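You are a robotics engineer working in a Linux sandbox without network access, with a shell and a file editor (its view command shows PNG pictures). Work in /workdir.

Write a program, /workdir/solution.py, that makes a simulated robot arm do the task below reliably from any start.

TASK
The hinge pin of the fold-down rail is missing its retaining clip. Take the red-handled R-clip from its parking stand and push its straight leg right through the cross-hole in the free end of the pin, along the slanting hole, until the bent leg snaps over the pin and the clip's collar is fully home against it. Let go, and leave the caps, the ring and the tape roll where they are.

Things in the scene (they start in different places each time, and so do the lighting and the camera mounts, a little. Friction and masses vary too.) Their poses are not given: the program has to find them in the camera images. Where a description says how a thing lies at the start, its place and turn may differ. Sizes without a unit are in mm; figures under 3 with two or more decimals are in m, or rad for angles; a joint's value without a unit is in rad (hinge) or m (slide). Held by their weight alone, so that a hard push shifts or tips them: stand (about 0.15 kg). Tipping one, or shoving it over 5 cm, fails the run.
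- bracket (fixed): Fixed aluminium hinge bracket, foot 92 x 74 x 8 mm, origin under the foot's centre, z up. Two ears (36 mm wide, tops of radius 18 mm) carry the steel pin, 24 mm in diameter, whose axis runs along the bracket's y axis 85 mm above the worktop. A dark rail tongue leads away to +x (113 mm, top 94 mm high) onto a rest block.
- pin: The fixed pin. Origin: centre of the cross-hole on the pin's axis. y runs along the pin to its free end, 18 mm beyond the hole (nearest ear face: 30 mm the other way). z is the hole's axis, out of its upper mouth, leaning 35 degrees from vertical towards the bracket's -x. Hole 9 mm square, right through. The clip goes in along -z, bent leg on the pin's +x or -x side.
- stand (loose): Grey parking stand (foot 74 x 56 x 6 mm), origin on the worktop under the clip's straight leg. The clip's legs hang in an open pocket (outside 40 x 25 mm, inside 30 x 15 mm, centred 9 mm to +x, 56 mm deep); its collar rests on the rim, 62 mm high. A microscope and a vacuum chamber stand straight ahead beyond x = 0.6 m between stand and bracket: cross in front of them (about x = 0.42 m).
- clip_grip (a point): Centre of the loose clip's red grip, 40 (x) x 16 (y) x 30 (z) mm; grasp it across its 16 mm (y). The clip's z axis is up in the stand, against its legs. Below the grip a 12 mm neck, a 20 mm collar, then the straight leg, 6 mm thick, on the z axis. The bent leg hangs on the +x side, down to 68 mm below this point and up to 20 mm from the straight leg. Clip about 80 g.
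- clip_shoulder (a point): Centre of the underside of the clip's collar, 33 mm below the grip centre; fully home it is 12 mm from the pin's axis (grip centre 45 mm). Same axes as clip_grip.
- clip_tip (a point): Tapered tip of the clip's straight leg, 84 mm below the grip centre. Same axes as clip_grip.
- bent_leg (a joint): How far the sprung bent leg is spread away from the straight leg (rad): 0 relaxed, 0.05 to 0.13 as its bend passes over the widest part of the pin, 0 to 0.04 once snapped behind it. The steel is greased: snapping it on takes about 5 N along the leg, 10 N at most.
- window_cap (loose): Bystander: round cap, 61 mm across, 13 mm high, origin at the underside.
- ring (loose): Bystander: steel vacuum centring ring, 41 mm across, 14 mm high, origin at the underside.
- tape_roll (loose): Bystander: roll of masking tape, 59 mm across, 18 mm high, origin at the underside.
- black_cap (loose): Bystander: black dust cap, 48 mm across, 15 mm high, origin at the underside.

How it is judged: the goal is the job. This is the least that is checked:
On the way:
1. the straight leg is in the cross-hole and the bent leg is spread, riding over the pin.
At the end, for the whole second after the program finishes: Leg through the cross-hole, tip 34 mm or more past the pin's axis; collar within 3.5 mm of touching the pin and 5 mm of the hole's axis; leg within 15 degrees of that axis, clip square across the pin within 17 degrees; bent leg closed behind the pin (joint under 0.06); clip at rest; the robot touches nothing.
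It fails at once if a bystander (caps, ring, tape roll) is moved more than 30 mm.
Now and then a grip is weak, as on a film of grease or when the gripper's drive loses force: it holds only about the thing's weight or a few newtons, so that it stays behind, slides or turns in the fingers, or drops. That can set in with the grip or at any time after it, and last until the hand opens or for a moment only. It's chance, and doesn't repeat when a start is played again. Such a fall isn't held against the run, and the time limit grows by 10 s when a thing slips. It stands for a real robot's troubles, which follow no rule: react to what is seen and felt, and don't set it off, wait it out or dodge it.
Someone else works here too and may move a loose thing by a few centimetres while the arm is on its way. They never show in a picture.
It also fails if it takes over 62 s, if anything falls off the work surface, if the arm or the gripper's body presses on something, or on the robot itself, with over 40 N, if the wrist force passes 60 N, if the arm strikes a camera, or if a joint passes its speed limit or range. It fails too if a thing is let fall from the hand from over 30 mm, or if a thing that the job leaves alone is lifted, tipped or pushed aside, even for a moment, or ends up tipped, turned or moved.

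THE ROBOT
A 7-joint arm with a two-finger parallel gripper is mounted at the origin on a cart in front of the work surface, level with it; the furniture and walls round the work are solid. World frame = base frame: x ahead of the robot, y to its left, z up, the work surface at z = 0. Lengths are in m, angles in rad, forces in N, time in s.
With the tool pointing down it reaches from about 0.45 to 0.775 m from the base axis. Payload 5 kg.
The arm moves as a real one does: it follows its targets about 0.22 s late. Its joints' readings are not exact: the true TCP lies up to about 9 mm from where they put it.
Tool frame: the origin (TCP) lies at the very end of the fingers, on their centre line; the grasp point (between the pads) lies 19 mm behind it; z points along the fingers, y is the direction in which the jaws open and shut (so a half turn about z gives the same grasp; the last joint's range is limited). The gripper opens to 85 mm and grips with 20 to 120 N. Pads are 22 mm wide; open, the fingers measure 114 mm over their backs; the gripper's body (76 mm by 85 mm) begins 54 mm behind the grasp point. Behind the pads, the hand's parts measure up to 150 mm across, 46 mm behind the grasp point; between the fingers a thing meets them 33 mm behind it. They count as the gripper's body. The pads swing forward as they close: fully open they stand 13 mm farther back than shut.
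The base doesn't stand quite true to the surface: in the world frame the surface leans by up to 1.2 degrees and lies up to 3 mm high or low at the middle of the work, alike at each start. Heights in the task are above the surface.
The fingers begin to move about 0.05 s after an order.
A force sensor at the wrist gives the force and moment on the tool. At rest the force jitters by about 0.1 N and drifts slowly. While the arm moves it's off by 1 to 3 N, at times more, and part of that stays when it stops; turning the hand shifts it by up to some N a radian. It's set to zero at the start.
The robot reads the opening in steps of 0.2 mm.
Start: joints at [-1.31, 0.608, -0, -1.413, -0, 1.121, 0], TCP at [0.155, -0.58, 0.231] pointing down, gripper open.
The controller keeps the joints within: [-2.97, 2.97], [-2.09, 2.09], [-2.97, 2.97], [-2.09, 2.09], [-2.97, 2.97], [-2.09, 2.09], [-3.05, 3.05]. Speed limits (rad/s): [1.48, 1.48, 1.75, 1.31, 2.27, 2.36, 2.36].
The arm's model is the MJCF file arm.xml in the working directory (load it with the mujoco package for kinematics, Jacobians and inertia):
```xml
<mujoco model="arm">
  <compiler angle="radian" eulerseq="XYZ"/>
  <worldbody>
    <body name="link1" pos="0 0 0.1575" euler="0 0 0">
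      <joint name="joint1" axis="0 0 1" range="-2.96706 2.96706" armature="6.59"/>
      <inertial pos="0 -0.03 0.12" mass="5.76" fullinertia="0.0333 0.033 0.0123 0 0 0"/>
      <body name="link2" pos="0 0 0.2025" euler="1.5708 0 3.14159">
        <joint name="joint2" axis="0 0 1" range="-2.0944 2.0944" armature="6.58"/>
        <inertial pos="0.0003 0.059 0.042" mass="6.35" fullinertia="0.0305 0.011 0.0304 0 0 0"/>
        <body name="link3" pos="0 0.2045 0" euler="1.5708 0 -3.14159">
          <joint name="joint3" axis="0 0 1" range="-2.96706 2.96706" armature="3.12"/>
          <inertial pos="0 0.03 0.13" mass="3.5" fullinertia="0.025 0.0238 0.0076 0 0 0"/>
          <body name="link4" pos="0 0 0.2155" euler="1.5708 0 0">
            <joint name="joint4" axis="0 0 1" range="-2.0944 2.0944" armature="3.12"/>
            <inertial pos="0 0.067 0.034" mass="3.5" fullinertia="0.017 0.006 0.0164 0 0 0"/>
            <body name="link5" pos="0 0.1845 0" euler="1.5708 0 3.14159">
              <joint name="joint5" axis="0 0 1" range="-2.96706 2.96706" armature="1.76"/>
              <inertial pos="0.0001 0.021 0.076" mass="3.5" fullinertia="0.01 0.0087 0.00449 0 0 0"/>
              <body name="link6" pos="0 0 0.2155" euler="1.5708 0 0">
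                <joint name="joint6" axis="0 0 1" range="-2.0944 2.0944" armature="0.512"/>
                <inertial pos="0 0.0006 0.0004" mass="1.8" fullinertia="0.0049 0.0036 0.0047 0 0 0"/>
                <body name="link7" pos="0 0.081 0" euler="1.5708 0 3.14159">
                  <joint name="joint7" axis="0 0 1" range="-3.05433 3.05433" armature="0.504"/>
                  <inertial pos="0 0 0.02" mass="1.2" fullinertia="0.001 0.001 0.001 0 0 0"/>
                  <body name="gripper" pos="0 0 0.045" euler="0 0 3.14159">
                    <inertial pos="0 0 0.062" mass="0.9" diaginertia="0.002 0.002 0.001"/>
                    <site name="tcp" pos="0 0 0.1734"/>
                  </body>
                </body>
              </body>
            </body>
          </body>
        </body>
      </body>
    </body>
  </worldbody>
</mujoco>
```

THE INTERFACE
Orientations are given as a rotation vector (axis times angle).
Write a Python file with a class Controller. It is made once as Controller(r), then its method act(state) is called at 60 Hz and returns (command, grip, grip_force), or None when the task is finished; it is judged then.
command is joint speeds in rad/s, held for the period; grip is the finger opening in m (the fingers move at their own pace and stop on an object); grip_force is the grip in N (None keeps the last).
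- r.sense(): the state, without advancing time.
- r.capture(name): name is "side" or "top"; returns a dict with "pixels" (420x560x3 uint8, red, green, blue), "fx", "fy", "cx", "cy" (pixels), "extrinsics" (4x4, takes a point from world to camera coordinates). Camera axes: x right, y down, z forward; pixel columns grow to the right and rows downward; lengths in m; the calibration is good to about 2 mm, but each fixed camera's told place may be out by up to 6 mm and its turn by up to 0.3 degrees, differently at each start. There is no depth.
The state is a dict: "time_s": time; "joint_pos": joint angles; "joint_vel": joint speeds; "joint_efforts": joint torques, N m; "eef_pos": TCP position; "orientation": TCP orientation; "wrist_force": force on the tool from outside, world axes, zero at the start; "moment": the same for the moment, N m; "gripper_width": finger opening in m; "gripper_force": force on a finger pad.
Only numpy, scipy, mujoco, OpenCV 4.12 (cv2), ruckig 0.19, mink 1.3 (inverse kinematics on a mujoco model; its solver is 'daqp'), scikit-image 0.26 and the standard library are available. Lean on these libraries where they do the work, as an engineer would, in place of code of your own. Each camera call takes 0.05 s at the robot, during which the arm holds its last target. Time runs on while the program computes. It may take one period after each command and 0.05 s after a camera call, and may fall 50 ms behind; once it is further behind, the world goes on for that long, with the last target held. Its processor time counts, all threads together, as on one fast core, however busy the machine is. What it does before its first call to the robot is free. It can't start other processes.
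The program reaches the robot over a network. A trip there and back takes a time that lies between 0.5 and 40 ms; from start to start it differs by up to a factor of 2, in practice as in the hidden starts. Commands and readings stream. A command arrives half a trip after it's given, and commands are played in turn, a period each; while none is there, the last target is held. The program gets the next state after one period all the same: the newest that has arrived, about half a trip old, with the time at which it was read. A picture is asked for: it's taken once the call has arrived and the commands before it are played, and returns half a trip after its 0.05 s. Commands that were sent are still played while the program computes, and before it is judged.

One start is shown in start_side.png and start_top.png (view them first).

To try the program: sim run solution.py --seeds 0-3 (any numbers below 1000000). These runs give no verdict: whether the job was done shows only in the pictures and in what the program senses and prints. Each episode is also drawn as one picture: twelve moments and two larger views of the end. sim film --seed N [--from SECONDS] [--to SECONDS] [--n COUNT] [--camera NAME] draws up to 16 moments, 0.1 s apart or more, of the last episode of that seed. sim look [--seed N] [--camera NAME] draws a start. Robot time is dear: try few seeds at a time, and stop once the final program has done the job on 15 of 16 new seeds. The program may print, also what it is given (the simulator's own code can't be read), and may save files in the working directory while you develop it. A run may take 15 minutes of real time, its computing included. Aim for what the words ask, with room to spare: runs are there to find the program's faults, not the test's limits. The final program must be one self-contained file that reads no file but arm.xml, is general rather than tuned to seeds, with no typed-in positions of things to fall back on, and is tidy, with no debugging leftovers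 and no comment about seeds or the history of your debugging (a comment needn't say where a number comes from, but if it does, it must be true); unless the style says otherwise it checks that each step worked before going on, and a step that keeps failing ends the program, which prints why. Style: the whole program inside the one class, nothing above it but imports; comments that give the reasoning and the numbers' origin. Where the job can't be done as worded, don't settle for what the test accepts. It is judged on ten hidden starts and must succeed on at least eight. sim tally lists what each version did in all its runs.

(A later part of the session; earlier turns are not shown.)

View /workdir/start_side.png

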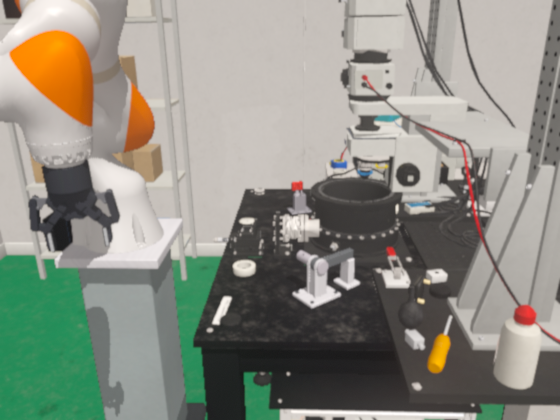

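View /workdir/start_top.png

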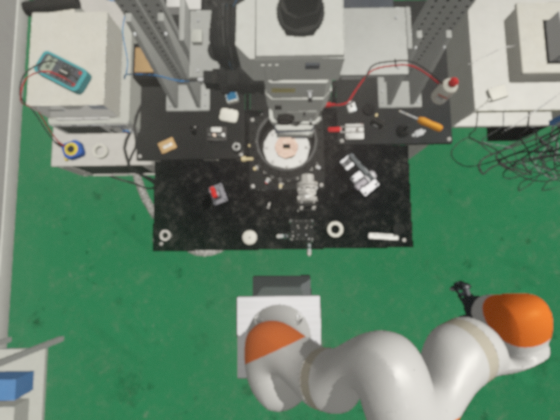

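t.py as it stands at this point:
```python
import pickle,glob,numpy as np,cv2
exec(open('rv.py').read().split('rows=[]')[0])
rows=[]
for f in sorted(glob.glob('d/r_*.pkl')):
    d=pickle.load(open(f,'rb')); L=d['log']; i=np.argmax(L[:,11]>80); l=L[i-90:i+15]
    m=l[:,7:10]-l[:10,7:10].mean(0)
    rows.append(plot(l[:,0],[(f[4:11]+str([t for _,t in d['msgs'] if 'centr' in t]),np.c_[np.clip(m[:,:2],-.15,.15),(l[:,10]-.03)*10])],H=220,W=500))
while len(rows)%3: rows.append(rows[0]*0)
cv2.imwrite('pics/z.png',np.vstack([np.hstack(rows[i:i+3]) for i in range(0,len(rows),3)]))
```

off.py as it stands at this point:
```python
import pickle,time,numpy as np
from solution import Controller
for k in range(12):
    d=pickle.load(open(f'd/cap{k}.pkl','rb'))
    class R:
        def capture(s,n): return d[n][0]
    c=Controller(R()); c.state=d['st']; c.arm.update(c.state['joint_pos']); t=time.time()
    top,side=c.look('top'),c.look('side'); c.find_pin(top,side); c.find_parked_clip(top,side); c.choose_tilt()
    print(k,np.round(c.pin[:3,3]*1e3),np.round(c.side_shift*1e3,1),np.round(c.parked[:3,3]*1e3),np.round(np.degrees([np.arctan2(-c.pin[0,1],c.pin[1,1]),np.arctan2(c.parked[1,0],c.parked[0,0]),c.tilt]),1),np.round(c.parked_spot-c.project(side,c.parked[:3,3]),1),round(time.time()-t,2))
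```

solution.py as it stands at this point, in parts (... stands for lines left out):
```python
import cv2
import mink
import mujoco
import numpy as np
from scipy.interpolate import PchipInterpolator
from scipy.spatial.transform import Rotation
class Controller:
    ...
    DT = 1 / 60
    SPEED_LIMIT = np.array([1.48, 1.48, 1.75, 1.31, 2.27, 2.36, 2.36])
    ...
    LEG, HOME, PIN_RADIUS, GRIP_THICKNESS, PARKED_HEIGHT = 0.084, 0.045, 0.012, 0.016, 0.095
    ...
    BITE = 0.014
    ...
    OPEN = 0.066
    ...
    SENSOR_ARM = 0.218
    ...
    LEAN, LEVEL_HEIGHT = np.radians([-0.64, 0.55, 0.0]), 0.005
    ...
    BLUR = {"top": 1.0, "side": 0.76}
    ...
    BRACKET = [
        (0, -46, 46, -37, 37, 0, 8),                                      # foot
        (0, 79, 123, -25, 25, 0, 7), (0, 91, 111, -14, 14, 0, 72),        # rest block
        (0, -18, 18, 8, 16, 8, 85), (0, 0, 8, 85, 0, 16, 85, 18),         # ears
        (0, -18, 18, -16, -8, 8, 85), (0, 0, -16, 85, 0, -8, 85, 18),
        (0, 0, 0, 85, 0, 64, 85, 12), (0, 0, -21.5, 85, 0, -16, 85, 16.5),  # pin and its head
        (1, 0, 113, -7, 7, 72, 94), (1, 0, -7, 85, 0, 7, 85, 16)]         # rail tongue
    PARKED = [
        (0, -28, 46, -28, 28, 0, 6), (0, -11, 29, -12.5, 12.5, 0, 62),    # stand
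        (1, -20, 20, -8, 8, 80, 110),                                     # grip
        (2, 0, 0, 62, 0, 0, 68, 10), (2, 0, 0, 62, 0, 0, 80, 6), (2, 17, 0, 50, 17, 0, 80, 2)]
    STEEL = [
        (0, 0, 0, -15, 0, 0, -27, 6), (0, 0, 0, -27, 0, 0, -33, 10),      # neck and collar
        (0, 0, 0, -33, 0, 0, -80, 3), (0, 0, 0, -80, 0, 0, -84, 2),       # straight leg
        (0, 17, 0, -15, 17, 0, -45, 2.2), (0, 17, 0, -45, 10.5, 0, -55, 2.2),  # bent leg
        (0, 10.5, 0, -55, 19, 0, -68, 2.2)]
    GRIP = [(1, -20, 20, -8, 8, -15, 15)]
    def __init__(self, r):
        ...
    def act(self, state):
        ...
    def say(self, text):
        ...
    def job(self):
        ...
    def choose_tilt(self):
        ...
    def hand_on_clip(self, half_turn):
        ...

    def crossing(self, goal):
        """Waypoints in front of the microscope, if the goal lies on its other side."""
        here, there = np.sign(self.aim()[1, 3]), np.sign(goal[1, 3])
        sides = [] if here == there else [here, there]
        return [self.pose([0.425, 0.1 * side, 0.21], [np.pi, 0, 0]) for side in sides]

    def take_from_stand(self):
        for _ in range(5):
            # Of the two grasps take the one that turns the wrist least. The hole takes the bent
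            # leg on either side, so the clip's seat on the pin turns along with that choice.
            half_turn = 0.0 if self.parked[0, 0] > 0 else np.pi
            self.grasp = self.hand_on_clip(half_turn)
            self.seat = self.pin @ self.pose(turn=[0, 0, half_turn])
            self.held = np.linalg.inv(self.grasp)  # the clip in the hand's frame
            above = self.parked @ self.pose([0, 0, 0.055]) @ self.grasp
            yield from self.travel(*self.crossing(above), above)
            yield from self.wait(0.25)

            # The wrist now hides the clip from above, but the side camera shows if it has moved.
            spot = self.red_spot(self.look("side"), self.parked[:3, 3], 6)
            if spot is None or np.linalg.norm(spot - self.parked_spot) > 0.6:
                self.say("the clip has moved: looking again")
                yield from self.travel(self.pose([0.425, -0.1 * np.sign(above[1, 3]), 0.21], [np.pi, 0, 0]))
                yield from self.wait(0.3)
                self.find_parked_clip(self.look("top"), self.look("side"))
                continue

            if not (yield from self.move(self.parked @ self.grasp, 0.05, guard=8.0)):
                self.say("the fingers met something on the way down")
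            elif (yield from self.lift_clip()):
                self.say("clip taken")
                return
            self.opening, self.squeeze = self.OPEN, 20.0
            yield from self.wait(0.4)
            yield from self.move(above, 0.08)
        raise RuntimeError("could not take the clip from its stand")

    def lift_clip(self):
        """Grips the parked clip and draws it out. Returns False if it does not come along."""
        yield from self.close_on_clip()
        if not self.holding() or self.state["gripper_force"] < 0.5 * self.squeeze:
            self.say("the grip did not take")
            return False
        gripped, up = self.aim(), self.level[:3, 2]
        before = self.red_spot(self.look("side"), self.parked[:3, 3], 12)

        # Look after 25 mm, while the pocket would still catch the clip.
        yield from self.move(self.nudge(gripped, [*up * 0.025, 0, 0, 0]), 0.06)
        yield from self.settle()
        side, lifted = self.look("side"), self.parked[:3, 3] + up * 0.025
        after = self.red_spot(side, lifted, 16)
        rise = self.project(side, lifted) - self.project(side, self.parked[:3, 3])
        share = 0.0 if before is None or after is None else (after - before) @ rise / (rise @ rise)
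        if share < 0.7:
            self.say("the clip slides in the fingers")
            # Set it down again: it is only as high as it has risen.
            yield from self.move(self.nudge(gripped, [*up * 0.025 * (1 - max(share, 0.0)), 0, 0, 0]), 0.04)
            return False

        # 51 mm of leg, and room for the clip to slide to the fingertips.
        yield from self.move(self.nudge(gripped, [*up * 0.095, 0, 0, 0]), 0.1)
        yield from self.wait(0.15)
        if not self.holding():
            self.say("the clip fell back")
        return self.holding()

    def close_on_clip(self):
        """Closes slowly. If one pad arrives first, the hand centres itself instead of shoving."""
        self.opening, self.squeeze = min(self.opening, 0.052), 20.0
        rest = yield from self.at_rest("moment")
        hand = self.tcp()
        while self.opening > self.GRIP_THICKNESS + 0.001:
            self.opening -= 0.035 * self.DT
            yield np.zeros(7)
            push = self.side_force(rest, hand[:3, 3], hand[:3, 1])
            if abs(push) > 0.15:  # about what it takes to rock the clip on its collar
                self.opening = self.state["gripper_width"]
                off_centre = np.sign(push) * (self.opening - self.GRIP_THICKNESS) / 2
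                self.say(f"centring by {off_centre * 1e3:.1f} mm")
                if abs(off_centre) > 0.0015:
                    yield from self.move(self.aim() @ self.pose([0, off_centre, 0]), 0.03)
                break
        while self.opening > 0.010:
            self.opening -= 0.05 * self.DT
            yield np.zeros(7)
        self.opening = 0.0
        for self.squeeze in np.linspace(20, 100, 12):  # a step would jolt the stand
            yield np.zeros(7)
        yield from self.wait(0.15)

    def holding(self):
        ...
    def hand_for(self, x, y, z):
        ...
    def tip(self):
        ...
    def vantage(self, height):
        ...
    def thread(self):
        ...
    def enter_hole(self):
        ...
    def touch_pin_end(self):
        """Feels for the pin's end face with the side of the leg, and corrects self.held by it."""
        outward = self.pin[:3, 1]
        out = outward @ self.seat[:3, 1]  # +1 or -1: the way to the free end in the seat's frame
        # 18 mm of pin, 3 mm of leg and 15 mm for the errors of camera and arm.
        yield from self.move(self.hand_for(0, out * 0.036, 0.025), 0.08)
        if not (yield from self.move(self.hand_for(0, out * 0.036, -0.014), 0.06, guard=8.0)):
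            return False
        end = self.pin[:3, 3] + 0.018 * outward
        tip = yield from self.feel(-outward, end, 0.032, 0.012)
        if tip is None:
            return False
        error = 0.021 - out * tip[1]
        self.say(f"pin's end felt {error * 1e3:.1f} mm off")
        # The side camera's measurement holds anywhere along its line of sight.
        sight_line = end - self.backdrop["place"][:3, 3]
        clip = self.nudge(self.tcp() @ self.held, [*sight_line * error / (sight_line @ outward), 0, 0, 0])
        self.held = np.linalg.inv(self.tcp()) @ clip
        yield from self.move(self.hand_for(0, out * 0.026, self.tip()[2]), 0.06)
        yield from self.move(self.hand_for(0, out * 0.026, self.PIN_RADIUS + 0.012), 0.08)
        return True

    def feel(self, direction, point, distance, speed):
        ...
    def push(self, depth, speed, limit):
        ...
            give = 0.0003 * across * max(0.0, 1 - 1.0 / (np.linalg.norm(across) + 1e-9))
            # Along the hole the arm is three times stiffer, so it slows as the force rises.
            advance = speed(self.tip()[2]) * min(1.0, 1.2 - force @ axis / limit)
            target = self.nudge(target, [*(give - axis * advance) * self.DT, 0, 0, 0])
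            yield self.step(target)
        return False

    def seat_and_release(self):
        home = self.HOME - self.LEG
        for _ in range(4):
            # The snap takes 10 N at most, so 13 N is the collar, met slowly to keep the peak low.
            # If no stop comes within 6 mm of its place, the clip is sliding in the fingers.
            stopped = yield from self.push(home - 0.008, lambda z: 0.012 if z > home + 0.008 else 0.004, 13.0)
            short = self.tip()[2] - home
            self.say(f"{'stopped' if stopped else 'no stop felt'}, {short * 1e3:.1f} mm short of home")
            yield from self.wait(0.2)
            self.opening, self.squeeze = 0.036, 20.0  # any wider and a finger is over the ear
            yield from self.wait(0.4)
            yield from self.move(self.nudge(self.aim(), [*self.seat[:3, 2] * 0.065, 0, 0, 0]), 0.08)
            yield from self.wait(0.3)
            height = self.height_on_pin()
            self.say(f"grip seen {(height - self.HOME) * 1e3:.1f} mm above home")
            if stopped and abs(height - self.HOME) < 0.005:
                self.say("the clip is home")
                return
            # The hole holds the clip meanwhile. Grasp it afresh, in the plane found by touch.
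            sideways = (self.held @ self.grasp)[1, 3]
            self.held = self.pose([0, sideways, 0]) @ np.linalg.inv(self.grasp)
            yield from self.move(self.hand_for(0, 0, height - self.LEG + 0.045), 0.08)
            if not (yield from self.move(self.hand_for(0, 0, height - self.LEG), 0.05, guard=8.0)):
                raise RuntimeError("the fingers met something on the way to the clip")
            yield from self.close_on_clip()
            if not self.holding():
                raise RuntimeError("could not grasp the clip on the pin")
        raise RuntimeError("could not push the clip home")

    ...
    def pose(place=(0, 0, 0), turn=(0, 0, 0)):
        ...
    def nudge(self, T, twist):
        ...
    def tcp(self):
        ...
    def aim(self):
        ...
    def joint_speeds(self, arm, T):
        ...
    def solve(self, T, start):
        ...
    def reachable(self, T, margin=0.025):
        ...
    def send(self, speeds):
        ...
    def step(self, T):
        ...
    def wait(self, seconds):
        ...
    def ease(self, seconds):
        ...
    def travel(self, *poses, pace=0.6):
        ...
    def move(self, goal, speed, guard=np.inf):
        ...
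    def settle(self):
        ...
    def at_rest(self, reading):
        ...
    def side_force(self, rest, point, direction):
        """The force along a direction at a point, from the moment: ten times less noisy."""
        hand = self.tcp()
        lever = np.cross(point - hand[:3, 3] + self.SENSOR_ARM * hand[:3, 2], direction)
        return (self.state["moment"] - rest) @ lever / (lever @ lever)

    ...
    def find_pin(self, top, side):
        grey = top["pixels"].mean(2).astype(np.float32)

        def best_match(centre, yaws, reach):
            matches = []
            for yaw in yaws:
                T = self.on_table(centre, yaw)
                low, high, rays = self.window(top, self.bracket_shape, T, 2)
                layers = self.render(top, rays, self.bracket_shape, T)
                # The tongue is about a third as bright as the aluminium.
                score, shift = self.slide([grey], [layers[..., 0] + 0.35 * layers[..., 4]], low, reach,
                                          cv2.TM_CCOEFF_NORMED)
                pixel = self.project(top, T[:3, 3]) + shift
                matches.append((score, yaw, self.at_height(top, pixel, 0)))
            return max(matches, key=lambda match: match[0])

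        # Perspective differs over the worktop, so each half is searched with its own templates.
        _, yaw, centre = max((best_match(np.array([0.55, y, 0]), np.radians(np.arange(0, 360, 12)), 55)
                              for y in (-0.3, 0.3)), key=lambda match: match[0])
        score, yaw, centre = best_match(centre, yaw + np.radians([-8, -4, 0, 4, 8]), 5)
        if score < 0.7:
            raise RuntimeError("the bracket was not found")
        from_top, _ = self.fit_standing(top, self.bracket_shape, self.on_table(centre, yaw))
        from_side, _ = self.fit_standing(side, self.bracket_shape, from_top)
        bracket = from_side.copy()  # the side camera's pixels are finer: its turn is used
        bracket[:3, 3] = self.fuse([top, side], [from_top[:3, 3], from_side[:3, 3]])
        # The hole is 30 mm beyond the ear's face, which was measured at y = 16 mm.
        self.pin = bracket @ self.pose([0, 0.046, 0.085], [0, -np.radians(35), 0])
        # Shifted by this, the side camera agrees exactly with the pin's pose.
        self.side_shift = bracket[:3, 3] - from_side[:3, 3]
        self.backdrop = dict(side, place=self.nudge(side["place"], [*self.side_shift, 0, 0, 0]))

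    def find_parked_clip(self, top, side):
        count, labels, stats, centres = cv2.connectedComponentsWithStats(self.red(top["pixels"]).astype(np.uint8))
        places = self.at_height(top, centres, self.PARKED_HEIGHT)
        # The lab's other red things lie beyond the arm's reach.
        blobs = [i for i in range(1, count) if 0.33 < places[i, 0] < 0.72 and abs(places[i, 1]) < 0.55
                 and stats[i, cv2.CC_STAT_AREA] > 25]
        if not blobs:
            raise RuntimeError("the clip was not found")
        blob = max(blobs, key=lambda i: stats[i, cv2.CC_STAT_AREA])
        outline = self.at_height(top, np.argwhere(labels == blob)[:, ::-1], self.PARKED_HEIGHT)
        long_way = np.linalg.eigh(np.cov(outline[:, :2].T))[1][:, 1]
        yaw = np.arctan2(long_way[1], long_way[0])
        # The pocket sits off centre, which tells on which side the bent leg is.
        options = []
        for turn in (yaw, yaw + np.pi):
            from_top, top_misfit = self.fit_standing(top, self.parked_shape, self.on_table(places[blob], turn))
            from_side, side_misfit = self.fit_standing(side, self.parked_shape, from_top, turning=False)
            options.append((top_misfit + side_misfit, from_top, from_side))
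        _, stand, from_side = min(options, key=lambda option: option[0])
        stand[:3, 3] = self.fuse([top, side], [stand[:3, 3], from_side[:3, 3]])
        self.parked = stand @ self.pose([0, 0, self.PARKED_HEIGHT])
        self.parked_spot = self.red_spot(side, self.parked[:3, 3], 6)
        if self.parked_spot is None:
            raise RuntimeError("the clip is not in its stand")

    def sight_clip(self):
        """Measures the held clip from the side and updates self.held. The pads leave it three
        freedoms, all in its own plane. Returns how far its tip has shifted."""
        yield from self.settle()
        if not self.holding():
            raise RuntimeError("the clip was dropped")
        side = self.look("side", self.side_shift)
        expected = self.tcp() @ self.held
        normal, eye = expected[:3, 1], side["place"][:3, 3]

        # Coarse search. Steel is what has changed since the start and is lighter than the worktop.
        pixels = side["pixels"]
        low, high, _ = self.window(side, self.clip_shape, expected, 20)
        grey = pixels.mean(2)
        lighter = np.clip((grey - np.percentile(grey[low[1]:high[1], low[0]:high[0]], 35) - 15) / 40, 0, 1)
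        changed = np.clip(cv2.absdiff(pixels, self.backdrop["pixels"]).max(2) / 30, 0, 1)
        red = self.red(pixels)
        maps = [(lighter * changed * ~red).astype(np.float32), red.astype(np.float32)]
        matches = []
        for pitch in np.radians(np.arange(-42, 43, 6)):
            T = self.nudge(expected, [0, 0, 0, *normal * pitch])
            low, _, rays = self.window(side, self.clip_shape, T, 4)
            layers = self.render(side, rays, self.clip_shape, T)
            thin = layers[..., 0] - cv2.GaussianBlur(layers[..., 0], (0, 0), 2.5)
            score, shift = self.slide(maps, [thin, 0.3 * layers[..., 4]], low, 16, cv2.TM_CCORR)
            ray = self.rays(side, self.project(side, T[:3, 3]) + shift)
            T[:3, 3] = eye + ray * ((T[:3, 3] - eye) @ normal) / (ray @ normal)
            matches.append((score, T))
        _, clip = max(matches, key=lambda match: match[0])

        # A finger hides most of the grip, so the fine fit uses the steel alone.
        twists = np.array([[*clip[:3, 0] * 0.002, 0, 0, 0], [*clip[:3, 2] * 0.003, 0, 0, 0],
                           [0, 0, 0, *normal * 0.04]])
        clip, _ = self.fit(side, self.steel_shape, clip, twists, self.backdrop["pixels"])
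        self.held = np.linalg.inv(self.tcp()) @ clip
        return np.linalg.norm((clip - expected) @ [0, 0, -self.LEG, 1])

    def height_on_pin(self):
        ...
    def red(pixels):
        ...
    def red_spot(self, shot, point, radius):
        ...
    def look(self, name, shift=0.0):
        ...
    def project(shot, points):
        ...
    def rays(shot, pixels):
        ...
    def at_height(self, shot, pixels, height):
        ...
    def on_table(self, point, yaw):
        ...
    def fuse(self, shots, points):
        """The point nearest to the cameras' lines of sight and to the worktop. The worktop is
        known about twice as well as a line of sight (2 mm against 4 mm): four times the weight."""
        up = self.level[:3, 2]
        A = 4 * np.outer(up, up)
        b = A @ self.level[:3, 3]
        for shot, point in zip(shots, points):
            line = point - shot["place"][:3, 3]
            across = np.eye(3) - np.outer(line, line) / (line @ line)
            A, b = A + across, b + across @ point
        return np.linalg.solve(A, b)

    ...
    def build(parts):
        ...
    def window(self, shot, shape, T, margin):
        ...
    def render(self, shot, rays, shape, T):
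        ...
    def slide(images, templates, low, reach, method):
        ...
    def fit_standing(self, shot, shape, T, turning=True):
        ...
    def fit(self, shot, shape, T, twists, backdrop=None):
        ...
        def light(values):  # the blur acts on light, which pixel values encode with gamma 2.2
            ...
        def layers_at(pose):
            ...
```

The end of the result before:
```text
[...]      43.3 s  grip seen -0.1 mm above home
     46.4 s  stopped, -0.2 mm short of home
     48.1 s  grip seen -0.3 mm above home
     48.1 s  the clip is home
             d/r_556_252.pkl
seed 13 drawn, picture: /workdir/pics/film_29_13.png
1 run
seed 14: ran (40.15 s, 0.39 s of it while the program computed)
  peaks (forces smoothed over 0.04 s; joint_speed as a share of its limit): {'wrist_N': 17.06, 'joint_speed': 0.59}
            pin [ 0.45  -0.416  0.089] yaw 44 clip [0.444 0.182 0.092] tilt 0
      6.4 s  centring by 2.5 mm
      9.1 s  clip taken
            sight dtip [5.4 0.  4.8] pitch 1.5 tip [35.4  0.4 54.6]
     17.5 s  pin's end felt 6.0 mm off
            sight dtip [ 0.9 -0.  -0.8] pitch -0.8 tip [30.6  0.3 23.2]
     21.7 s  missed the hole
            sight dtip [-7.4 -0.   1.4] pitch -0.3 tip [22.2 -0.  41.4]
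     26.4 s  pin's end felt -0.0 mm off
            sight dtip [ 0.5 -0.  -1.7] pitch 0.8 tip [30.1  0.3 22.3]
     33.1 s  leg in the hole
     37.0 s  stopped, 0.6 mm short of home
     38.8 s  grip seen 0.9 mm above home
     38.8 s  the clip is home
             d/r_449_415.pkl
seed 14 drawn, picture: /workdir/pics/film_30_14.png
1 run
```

```bash
cd /workdir; python rv.py 556_252 449_415
```

View /workdir/pics/z.png

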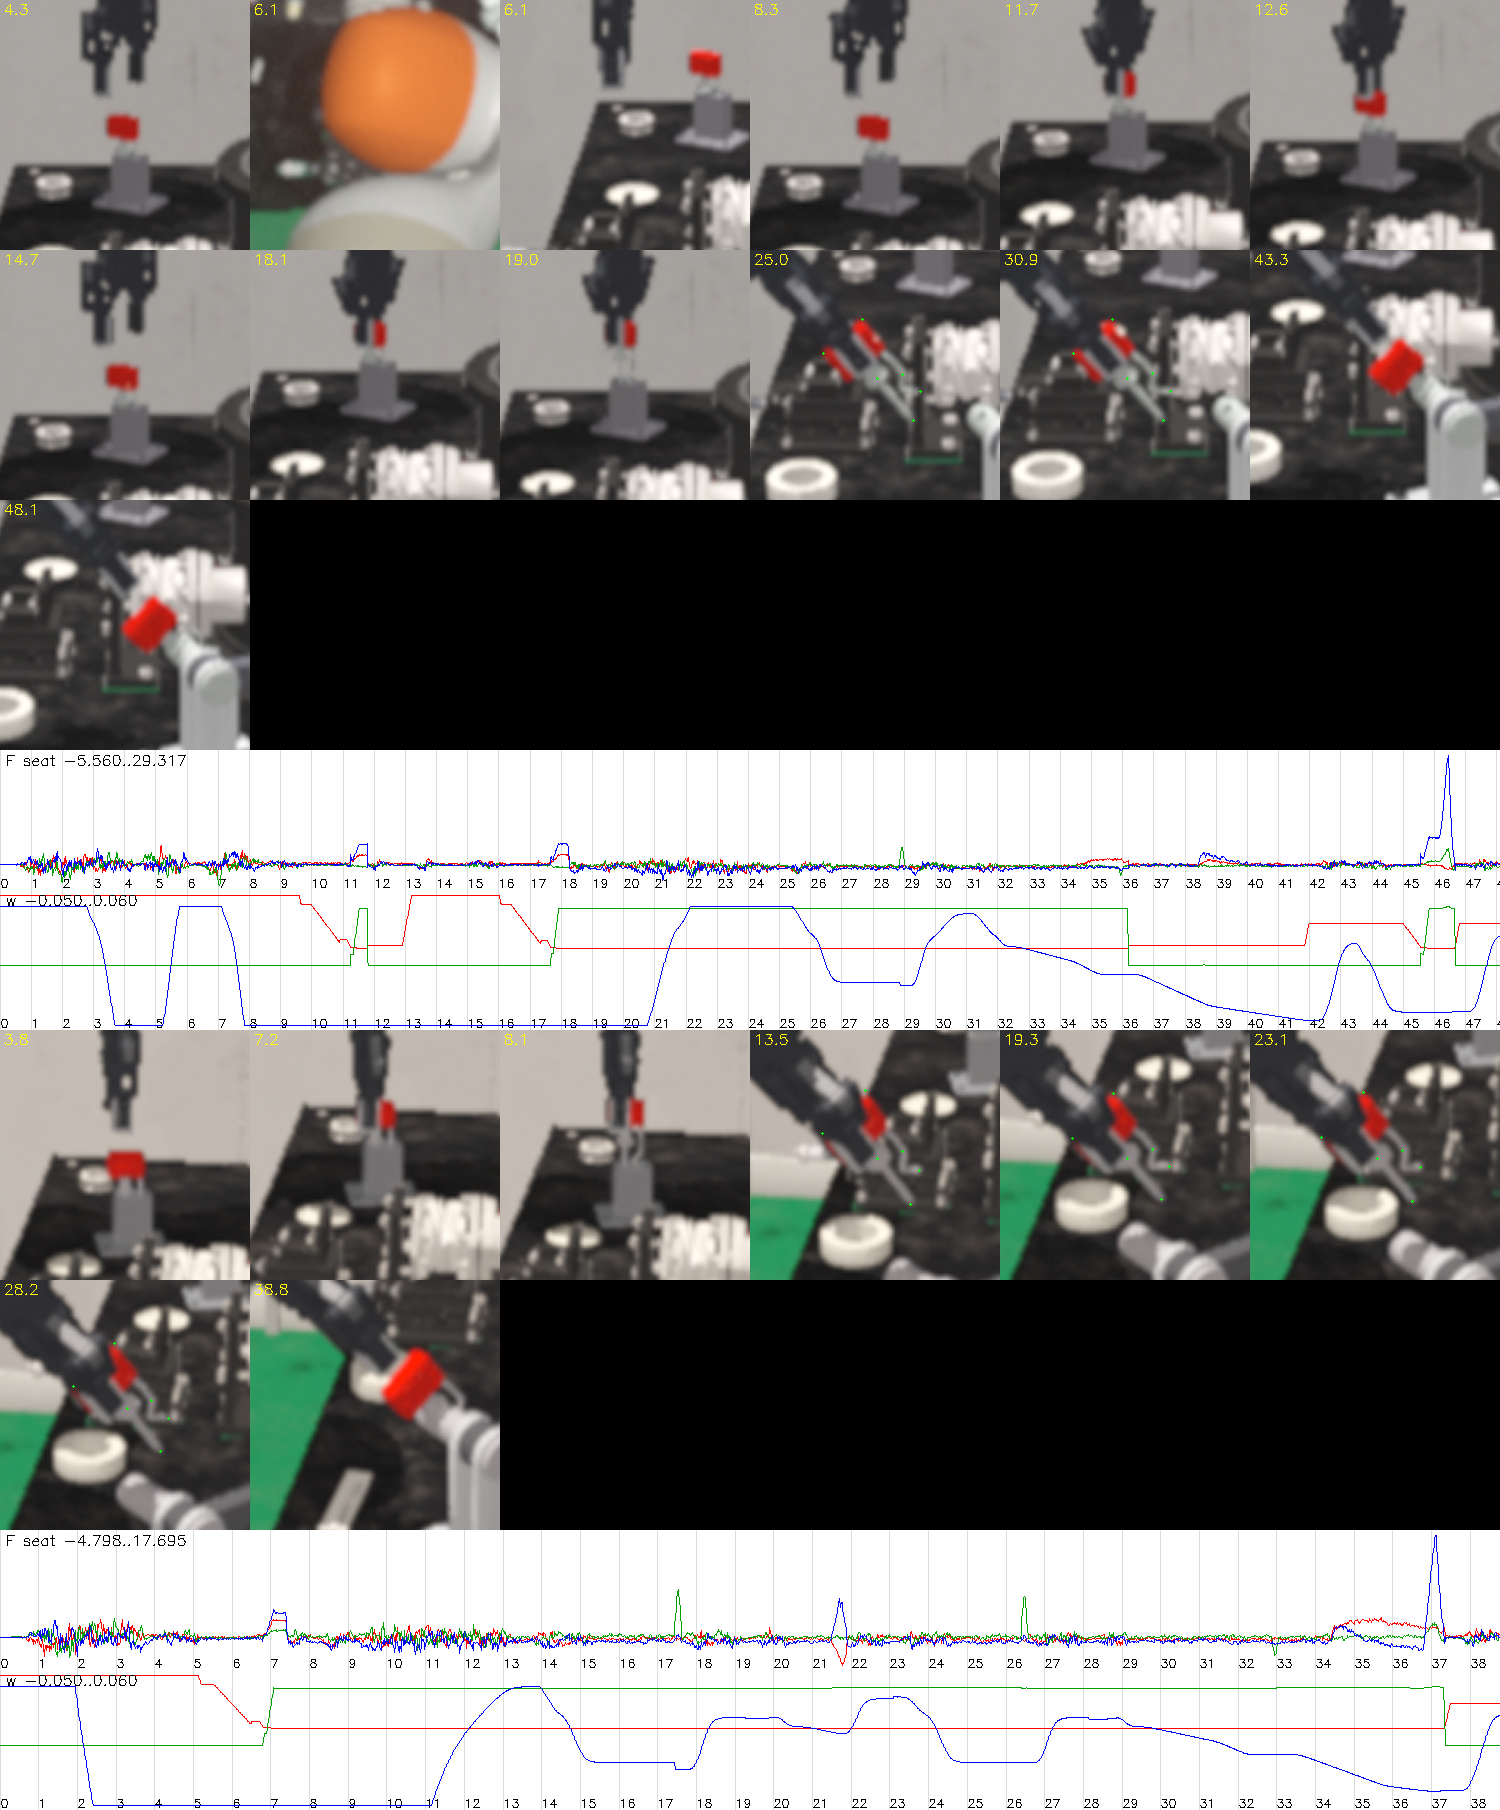

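```bash
cd /workdir; python - <<'E'
s=open('solution.py').read()
def rep(a,b):
    global s
    assert s.count(a)==1,a
    s=s.replace(a,b)
rep("# about what it takes to rock the clip on its collar","# the clip rocks on its collar at 0.8 N * 10 / 33 = 0.24 N")
rep("ten times less noisy","far less noisy than the force")
rep('''"""The force along a direction at a point, from the moment: far less noisy than the force."""''','''"""The force along a direction at a point, from the wrist's moment, which is less noisy."""''')
rep("# any wider and a finger is over the ear","# no wider, to keep clear of the ear")
rep("# The tongue is about a third as bright as the aluminium.","# The tongue is much darker than the aluminium.")
rep("The worktop is\n        known about twice as well as a line of sight (2 mm against 4 mm): four times the weight.","The worktop is\n        trusted to 2 mm and a line of sight to 4 mm, so it gets four times the weight.")
rep('''corrects self.held by it."""''','''corrects self.held by it.
        Returns whether the face was found."""''')
rep('''    def close_on_clip(self):''','''    def close_on_clip(self):''')
rep('''    def seat_and_release(self):
''','''    def seat_and_release(self):
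        """Snaps the clip home, lets go and looks. Grasps and pushes again if it is not home."""
''')
open('solution.py','w').write(s)
E
sim run solution.py --seeds 100-107 | grep -v -e printed
```

```text
seed 100: ran (30.22 s, 0.25 s of it while the program computed)
  peaks (forces smoothed over 0.04 s; joint_speed as a share of its limit): {'wrist_N': 21.77, 'joint_speed': 0.63}
      6.7 s  centring by -3.9 mm
      9.3 s  clip taken
     16.6 s  pin's end felt -4.7 mm off
     22.7 s  leg in the hole
     27.1 s  stopped, -1.4 mm short of home
     28.8 s  grip seen 0.3 mm above home
     28.8 s  the clip is home
seed 101: ran (31.57 s, 0.6 s of it while the program computed)
  peaks (forces smoothed over 0.04 s; joint_speed as a share of its limit): {'wrist_N': 19.08, 'joint_speed': 0.6}
      6.7 s  centring by -7.5 mm
      9.6 s  clip taken
     18.1 s  pin's end felt 2.0 mm off
     24.4 s  leg in the hole
     28.5 s  stopped, 0.1 mm short of home
     30.2 s  grip seen 2.2 mm above home
     30.2 s  the clip is home
seed 102: ran (30.32 s, 0.26 s of it while the program computed)
  peaks (forces smoothed over 0.04 s; joint_speed as a share of its limit): {'wrist_N': 18.92, 'joint_speed': 0.67}
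      9.0 s  clip taken
     17.3 s  pin's end felt 0.5 mm off
     23.4 s  leg in the hole
     27.2 s  stopped, 1.0 mm short of home
     29.0 s  grip seen 1.5 mm above home
     29.0 s  the clip is home
seed 103: ran (22.88 s, 0.28 s of it while the program computed)
  peaks (forces smoothed over 0.04 s; joint_speed as a share of its limit): {'wrist_N': 2.52, 'joint_speed': 0.69}
      4.4 s  the clip has moved: looking again
      8.3 s  the clip has moved: looking again
     12.2 s  the clip has moved: looking again
     16.1 s  the clip has moved: looking again
     19.9 s  the clip has moved: looking again
     21.4 s  giving up: could not take the clip from its stand
seed 104: ran (36.38 s, 0.46 s of it while the program computed)
  peaks (forces smoothed over 0.04 s; joint_speed as a share of its limit): {'wrist_N': 20.76, 'joint_speed': 0.59}
      6.4 s  centring by -4.7 mm
      7.3 s  the grip did not take
     12.0 s  centring by -4.4 mm
     14.7 s  clip taken
     22.9 s  pin's end felt 6.1 mm off
     29.1 s  leg in the hole
     33.3 s  stopped, -0.5 mm short of home
     35.0 s  grip seen 0.6 mm above home
     35.0 s  the clip is home
seed 105: ran (32.52 s, 0.28 s of it while the program computed)
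  peaks (forces smoothed over 0.04 s; joint_speed as a share of its limit): {'wrist_N': 20.75, 'joint_speed': 0.65}
      6.6 s  centring by 3.4 mm
      9.3 s  clip taken
     18.2 s  pin's end felt 6.0 mm off
     25.4 s  leg in the hole
     29.4 s  stopped, -0.0 mm short of home
     31.1 s  grip seen 2.7 mm above home
     31.1 s  the clip is home
seed 106: ran (36.92 s, 0.38 s of it while the program computed)
  peaks (forces smoothed over 0.04 s; joint_speed as a share of its limit): {'wrist_N': 17.73, 'joint_speed': 0.62}
      6.2 s  centring by -8.2 mm
      7.3 s  the grip did not take
     11.8 s  centring by -7.3 mm
     14.6 s  clip taken
     22.7 s  pin's end felt 0.9 mm off
     29.4 s  leg in the hole
     33.8 s  stopped, -1.5 mm short of home
     35.5 s  grip seen -0.6 mm above home
     35.5 s  the clip is home
seed 107: ran (31.27 s, 0.38 s of it while the program computed)
  peaks (forces smoothed over 0.04 s; joint_speed as a share of its limit): {'wrist_N': 19.0, 'joint_speed': 0.62}
      6.4 s  centring by -4.3 mm
      9.1 s  clip taken
     17.0 s  pin's end felt -0.1 mm off
     23.6 s  leg in the hole
     28.2 s  stopped, -2.2 mm short of home
     29.9 s  grip seen 1.5 mm above home
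     29.9 s  the clip is home
seed 100 drawn, picture: /workdir/pics/film_38_100.png
seed 101 drawn, picture: /workdir/pics/film_38_101.png
seed 102 drawn, picture: /workdir/pics/film_38_102.png
seed 103 drawn, picture: /workdir/pics/film_38_103.png
seed 104 drawn, picture: /workdir/pics/film_38_104.png
seed 105 drawn, picture: /workdir/pics/film_38_105.png
seed 106 drawn, picture: /workdir/pics/film_38_106.png
seed 107 drawn, picture: /workdir/pics/film_38_107.png
8 run
```

```bash
cd /workdir; (cat solution.py dbg.txt; cat <<'E'

D2=Controller
class Controller(D2):
    def red_spot(s,*a):
        r=super().red_spot(*a); print('   spot',r,s.project(a[0],a[1]))
        if s.state['time_s']>7: raise RuntimeError('stop')
        return r
E
) > dev.py; sim run dev.py --seeds 103 | grep -v printed; ls -t d | head -1
```

```text
seed 103: ran (9.81 s, 0.4 s of it while the program computed)
  peaks (forces smoothed over 0.04 s; joint_speed as a share of its limit): {'wrist_N': 2.51, 'joint_speed': 0.69}
       spot [315.73333333 178.73333333] [320.22802326 180.35427493]
            pin [ 0.53  -0.32   0.089] yaw 44 clip [0.59  0.222 0.092] tilt 0
       spot [315.27868852 179.44262295] [320.22802326 180.35427493]
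      4.6 s  the clip has moved: looking again
       spot [315.68421053 178.80263158] [320.22880491 180.36075069]
       spot [315.27868852 179.44262295] [320.22880491 180.36075069]
      8.4 s  giving up: stop
             d/r_530_320.pkl
seed 103 drawn, picture: /workdir/pics/film_39_103.png
1 run
r_530_320.pkl
```

```bash
cd /workdir; cat > t.py <<'E'
import pickle,numpy as np,cv2
from solution import Controller
c=Controller(None)
d=pickle.load(open('d/r_530_320.pkl','rb')); rows=[]
S=[s for s,_,_ in d['shots']]
t=[cv2.resize(S[i]['pixels'][155:215,290:350],(480,480),interpolation=cv2.INTER_NEAREST) for i in(1,2)]
u=c.project(S[0],np.array([.59,.222,.05])).astype(int)
t.append(cv2.resize(S[0]['pixels'][u[1]-30:u[1]+30,u[0]-30:u[0]+30],(480,480),interpolation=cv2.INTER_CUBIC))
cv2.imwrite('pics/z.png',np.hstack(t)[...,::-1])
c.state=d['shots'][0][1]
f=c.fit_standing
def g(sh,*a,**k):
    r=f(sh,*a,**k); print(sh['name'],np.round(r[0][:3,3],4),np.degrees(np.arctan2(r[0][1,0],r[0][0,0])),r[1]); return r
c.fit_standing=g; c.find_pin(S[0],S[1]); print(c.side_shift); c.find_parked_clip(S[0],S[1])
E
python t.py
```

View /workdir/pics/z.png

```text
top [ 0.5656 -0.3554  0.0035] 44.338890806906946 245.7223808973797
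side [ 0.5577 -0.3549  0.0059] 44.17513712136825 1215.9060490244128
[ 0.0038369   0.00057569 -0.00187553]
top [ 0.5946  0.2221 -0.0029] -174.2923817660182 162.55084660637735
side [ 0.5992  0.2226 -0.0025] -174.2923817660182 317.5361358536229
top [ 0.589   0.2208 -0.0036] 8.160729448602204 69.2687167883964
side [ 0.5893  0.221  -0.0032] 8.160729448602204 310.4286625802836
```

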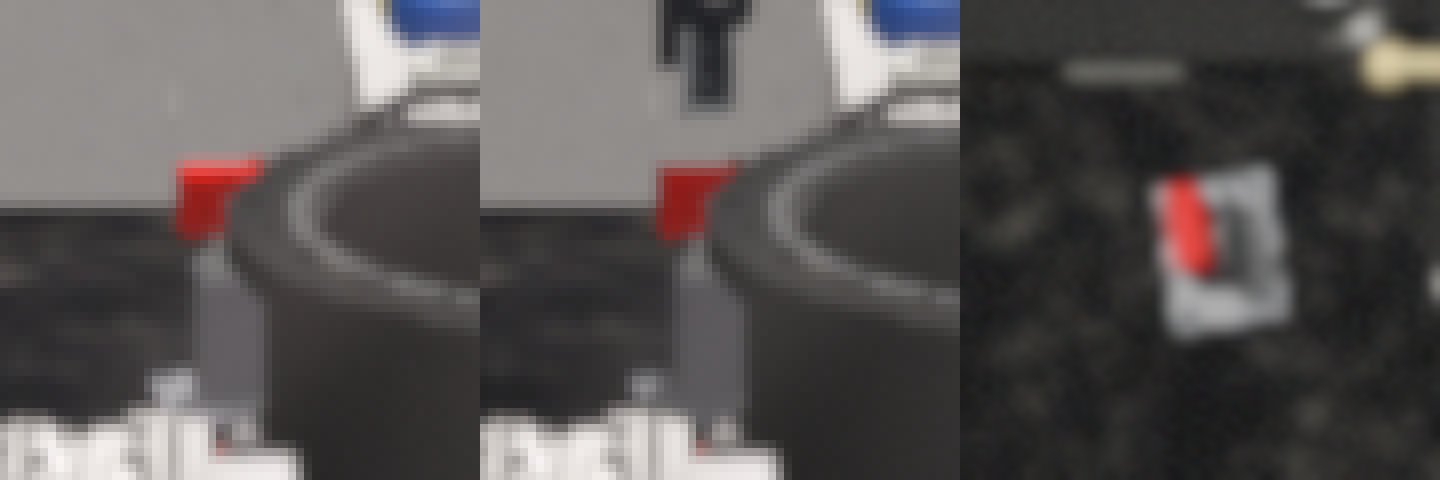

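```bash
cd /workdir; python - <<'E'
s=open('solution.py').read()
def rep(a,b):
    global s
    assert s.count(a)==1,a
    s=s.replace(a,b)
rep('''    def take_from_stand(self):
        for _ in range(5):
''','''    def take_from_stand(self):
        confirmed = False
        for _ in range(5):
''')
a=s.index("            # The wrist now hides"); b=s.index("            if not (yield from self.move(self.parked @ self.grasp")
s=s[:a]+'''            if not confirmed and self.seems_moved():
                self.say("the clip seems to have moved: looking again")
                yield from self.travel(self.pose([0.425, -0.1 * np.sign(above[1, 3]), 0.21], [np.pi, 0, 0]))
                yield from self.wait(0.3)
                old = self.parked
                self.find_parked_clip(self.look("top"), self.look("side"))
                # If it is still there, it was only the arm's shadow, and would be so again.
                confirmed = np.linalg.norm(self.parked[:3, 3] - old[:3, 3]) < 0.003
                continue

            confirmed = False
'''+s[b:]
rep('''    def lift_clip(self):''','''    def seems_moved(self):
        """The wrist hides the clip from above, but the side camera shows if it has moved. A pixel
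        is 3.5 mm across its view and 10 mm along it. The chamber may hide a far stand."""
        spot = self.red_spot(self.look("side"), self.parked[:3, 3], 8)
        if spot is None or self.parked_spot is None:
            return (spot is None) != (self.parked_spot is None)
        return np.linalg.norm(spot - self.parked_spot) > 1.0

    def lift_clip(self):''')
rep('''self.say("the grip did not take")''','''self.say(f"the grip did not take: {self.state['gripper_force']:.0f} N"
                     f" at {self.state['gripper_width'] * 1e3:.1f} mm")''')
a=s.index("        # Look after 25 mm"); b=s.index("        # 51 mm of leg, and room")
s=s[:a]+'''        # Look after 30 mm, while the pocket would still catch the clip.
        yield from self.move(self.nudge(gripped, [*up * 0.03, 0, 0, 0]), 0.06)
        yield from self.settle()
        side, lifted = self.look("side"), self.parked[:3, 3] + up * 0.03
        after = self.red_spot(side, lifted, 16)
        if before is not None and after is not None:
            rise = self.project(side, lifted) - self.project(side, self.parked[:3, 3])
            share = max(0.0, (after - before) @ rise / (rise @ rise))
            if share < 0.6:
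                self.say("the clip slides in the fingers")
                # Set it down again: it is only as high as it has risen.
                yield from self.move(self.nudge(gripped, [*up * 0.03 * (1 - share), 0, 0, 0]), 0.04)
                return False

'''+s[b:]
a=s.index("        # The pocket sits off centre"); b=s.index("    def sight_clip")
s=s[:a]+'''        # The pocket sits off centre, which tells on which side the bent leg is. The side camera
        # helps with that, but not with the place, as the chamber may hide part of the stand.
        options = []
        for turn in (yaw, yaw + np.pi):
            stand, top_misfit = self.fit_standing(top, self.parked_shape, self.on_table(places[blob], turn))
            _, side_misfit = self.fit_standing(side, self.parked_shape, stand, turning=False)
            options.append((top_misfit + side_misfit, stand))
        _, stand = min(options, key=lambda option: option[0])
        foot = self.at_height(top, self.project(top, stand[:3, 3]), 0)
        stand[:3, 3] = foot + self.top_shift
        self.parked = stand @ self.pose([0, 0, self.PARKED_HEIGHT])
        self.parked_spot = self.red_spot(side, self.parked[:3, 3], 8)

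'''+s[b:]
rep('''        # Shifted by this, the side camera agrees exactly with the pin's pose.
''','''        # Shifted by these, each camera agrees exactly with the bracket's pose.
        self.top_shift = bracket[:3, 3] - self.at_height(top, self.project(top, from_top[:3, 3]), 0)
''')
open('solution.py','w').write(s)
E
OMP_NUM_THREADS=1 python off.py; cat solution.py dbg.txt > dev.py; sim run dev.py --seeds 103 | grep -v printed
```

```text
0 [ 503. -259.   87.] [-3.8 -0.3  6.2] [491. 242.  91.] [46.6 -5.5  0. ] [1.3 2.3] 1.44
1 [ 456. -366.   90.] [ 1.6  0.1 -0.2] [467. 291.  92.] [14.8 11.2  0. ] [-0.7  0.5] 1.28
2 [ 434. -298.   89.] [-1.7 -0.1  1.5] [423. 292.  92.] [ 34.5 -19.9   0. ] [1.1 2.3] 1.01
3 [ 511. -311.   89.] [ 1.2  0.2 -2.2] [529. 314.  92.] [ 17.8 -23.6   0. ] [-1.   0.1] 1.0
4 [ 546. -265.   87.] [-2.7 -0.3  2.9] [517. 271.  91.] [ 17.3 -19.3   0. ] [-0.2  0.2] 1.15
5 [ 535. -286.   88.] [ 0.   0.  -1.5] [466. 216.  93.] [ 24.8 -26.5   0. ] [-1.2 -0.5] 1.35
6 [ 508. -326.   89.] [-1.4 -0.1 -3. ] [549. 281.  92.] [ 27.9 -10.    0. ] [1.4 0.5] 1.1
7 [ 530. -357.   89.] [ 3.2  0.4 -0.5] [492. 213.  93.] [22.7 18.2  0. ] [-0.6  0.6] 1.21
8 [ 466. -375.   90.] [5.2 0.3 0.1] [469. 289.  92.] [41.6 22.8  0. ] [-2.2 -0.2] 1.55
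9 [ 493. -260.   88.] [-1.5 -0.1  2.8] [548. 229.  92.] [41.2 -8.3  0. ] [0.6 1.9] 1.16
10 [ 490. -371.   90.] [ 0.2  0.2 -3.3] [451. 168.  94.] [19.8 19.9  0. ] [-0.5 -0.4] 1.1
11 [ 483. -325.   90.] [-3.8 -0.1 -3.4] [460. 303.  93.] [ 15.4 -23.5   0. ] [ 0.7 -0. ] 1.21
seed 103: ran (34.0 s, 0.33 s of it while the program computed)
  peaks (forces smoothed over 0.04 s; joint_speed as a share of its limit): {'wrist_N': 17.01, 'joint_speed': 0.68}
            pin [ 0.53  -0.32   0.089] yaw 44 clip [0.586 0.223 0.092] tilt 0
      6.8 s  centring by 6.2 mm
      9.6 s  clip taken
            sight dtip [ 8.  -0.   8.4] pitch -0.4 tip [-7.2  0.5 58.4]
     19.7 s  pin's end felt 14.9 mm off
            sight dtip [-1.3 -0.   4.6] pitch 1.4 tip [-31.    0.3  28.6]
            sight dtip [-0.2  0.  -0.6] pitch -0.2 tip [-30.4   0.   23.9]
     27.1 s  leg in the hole
     30.9 s  stopped, 1.3 mm short of home
     32.6 s  grip seen 4.0 mm above home
     32.6 s  the clip is home
             d/r_530_320.pkl
seed 103 drawn, picture: /workdir/pics/film_40_103.png
1 run
```

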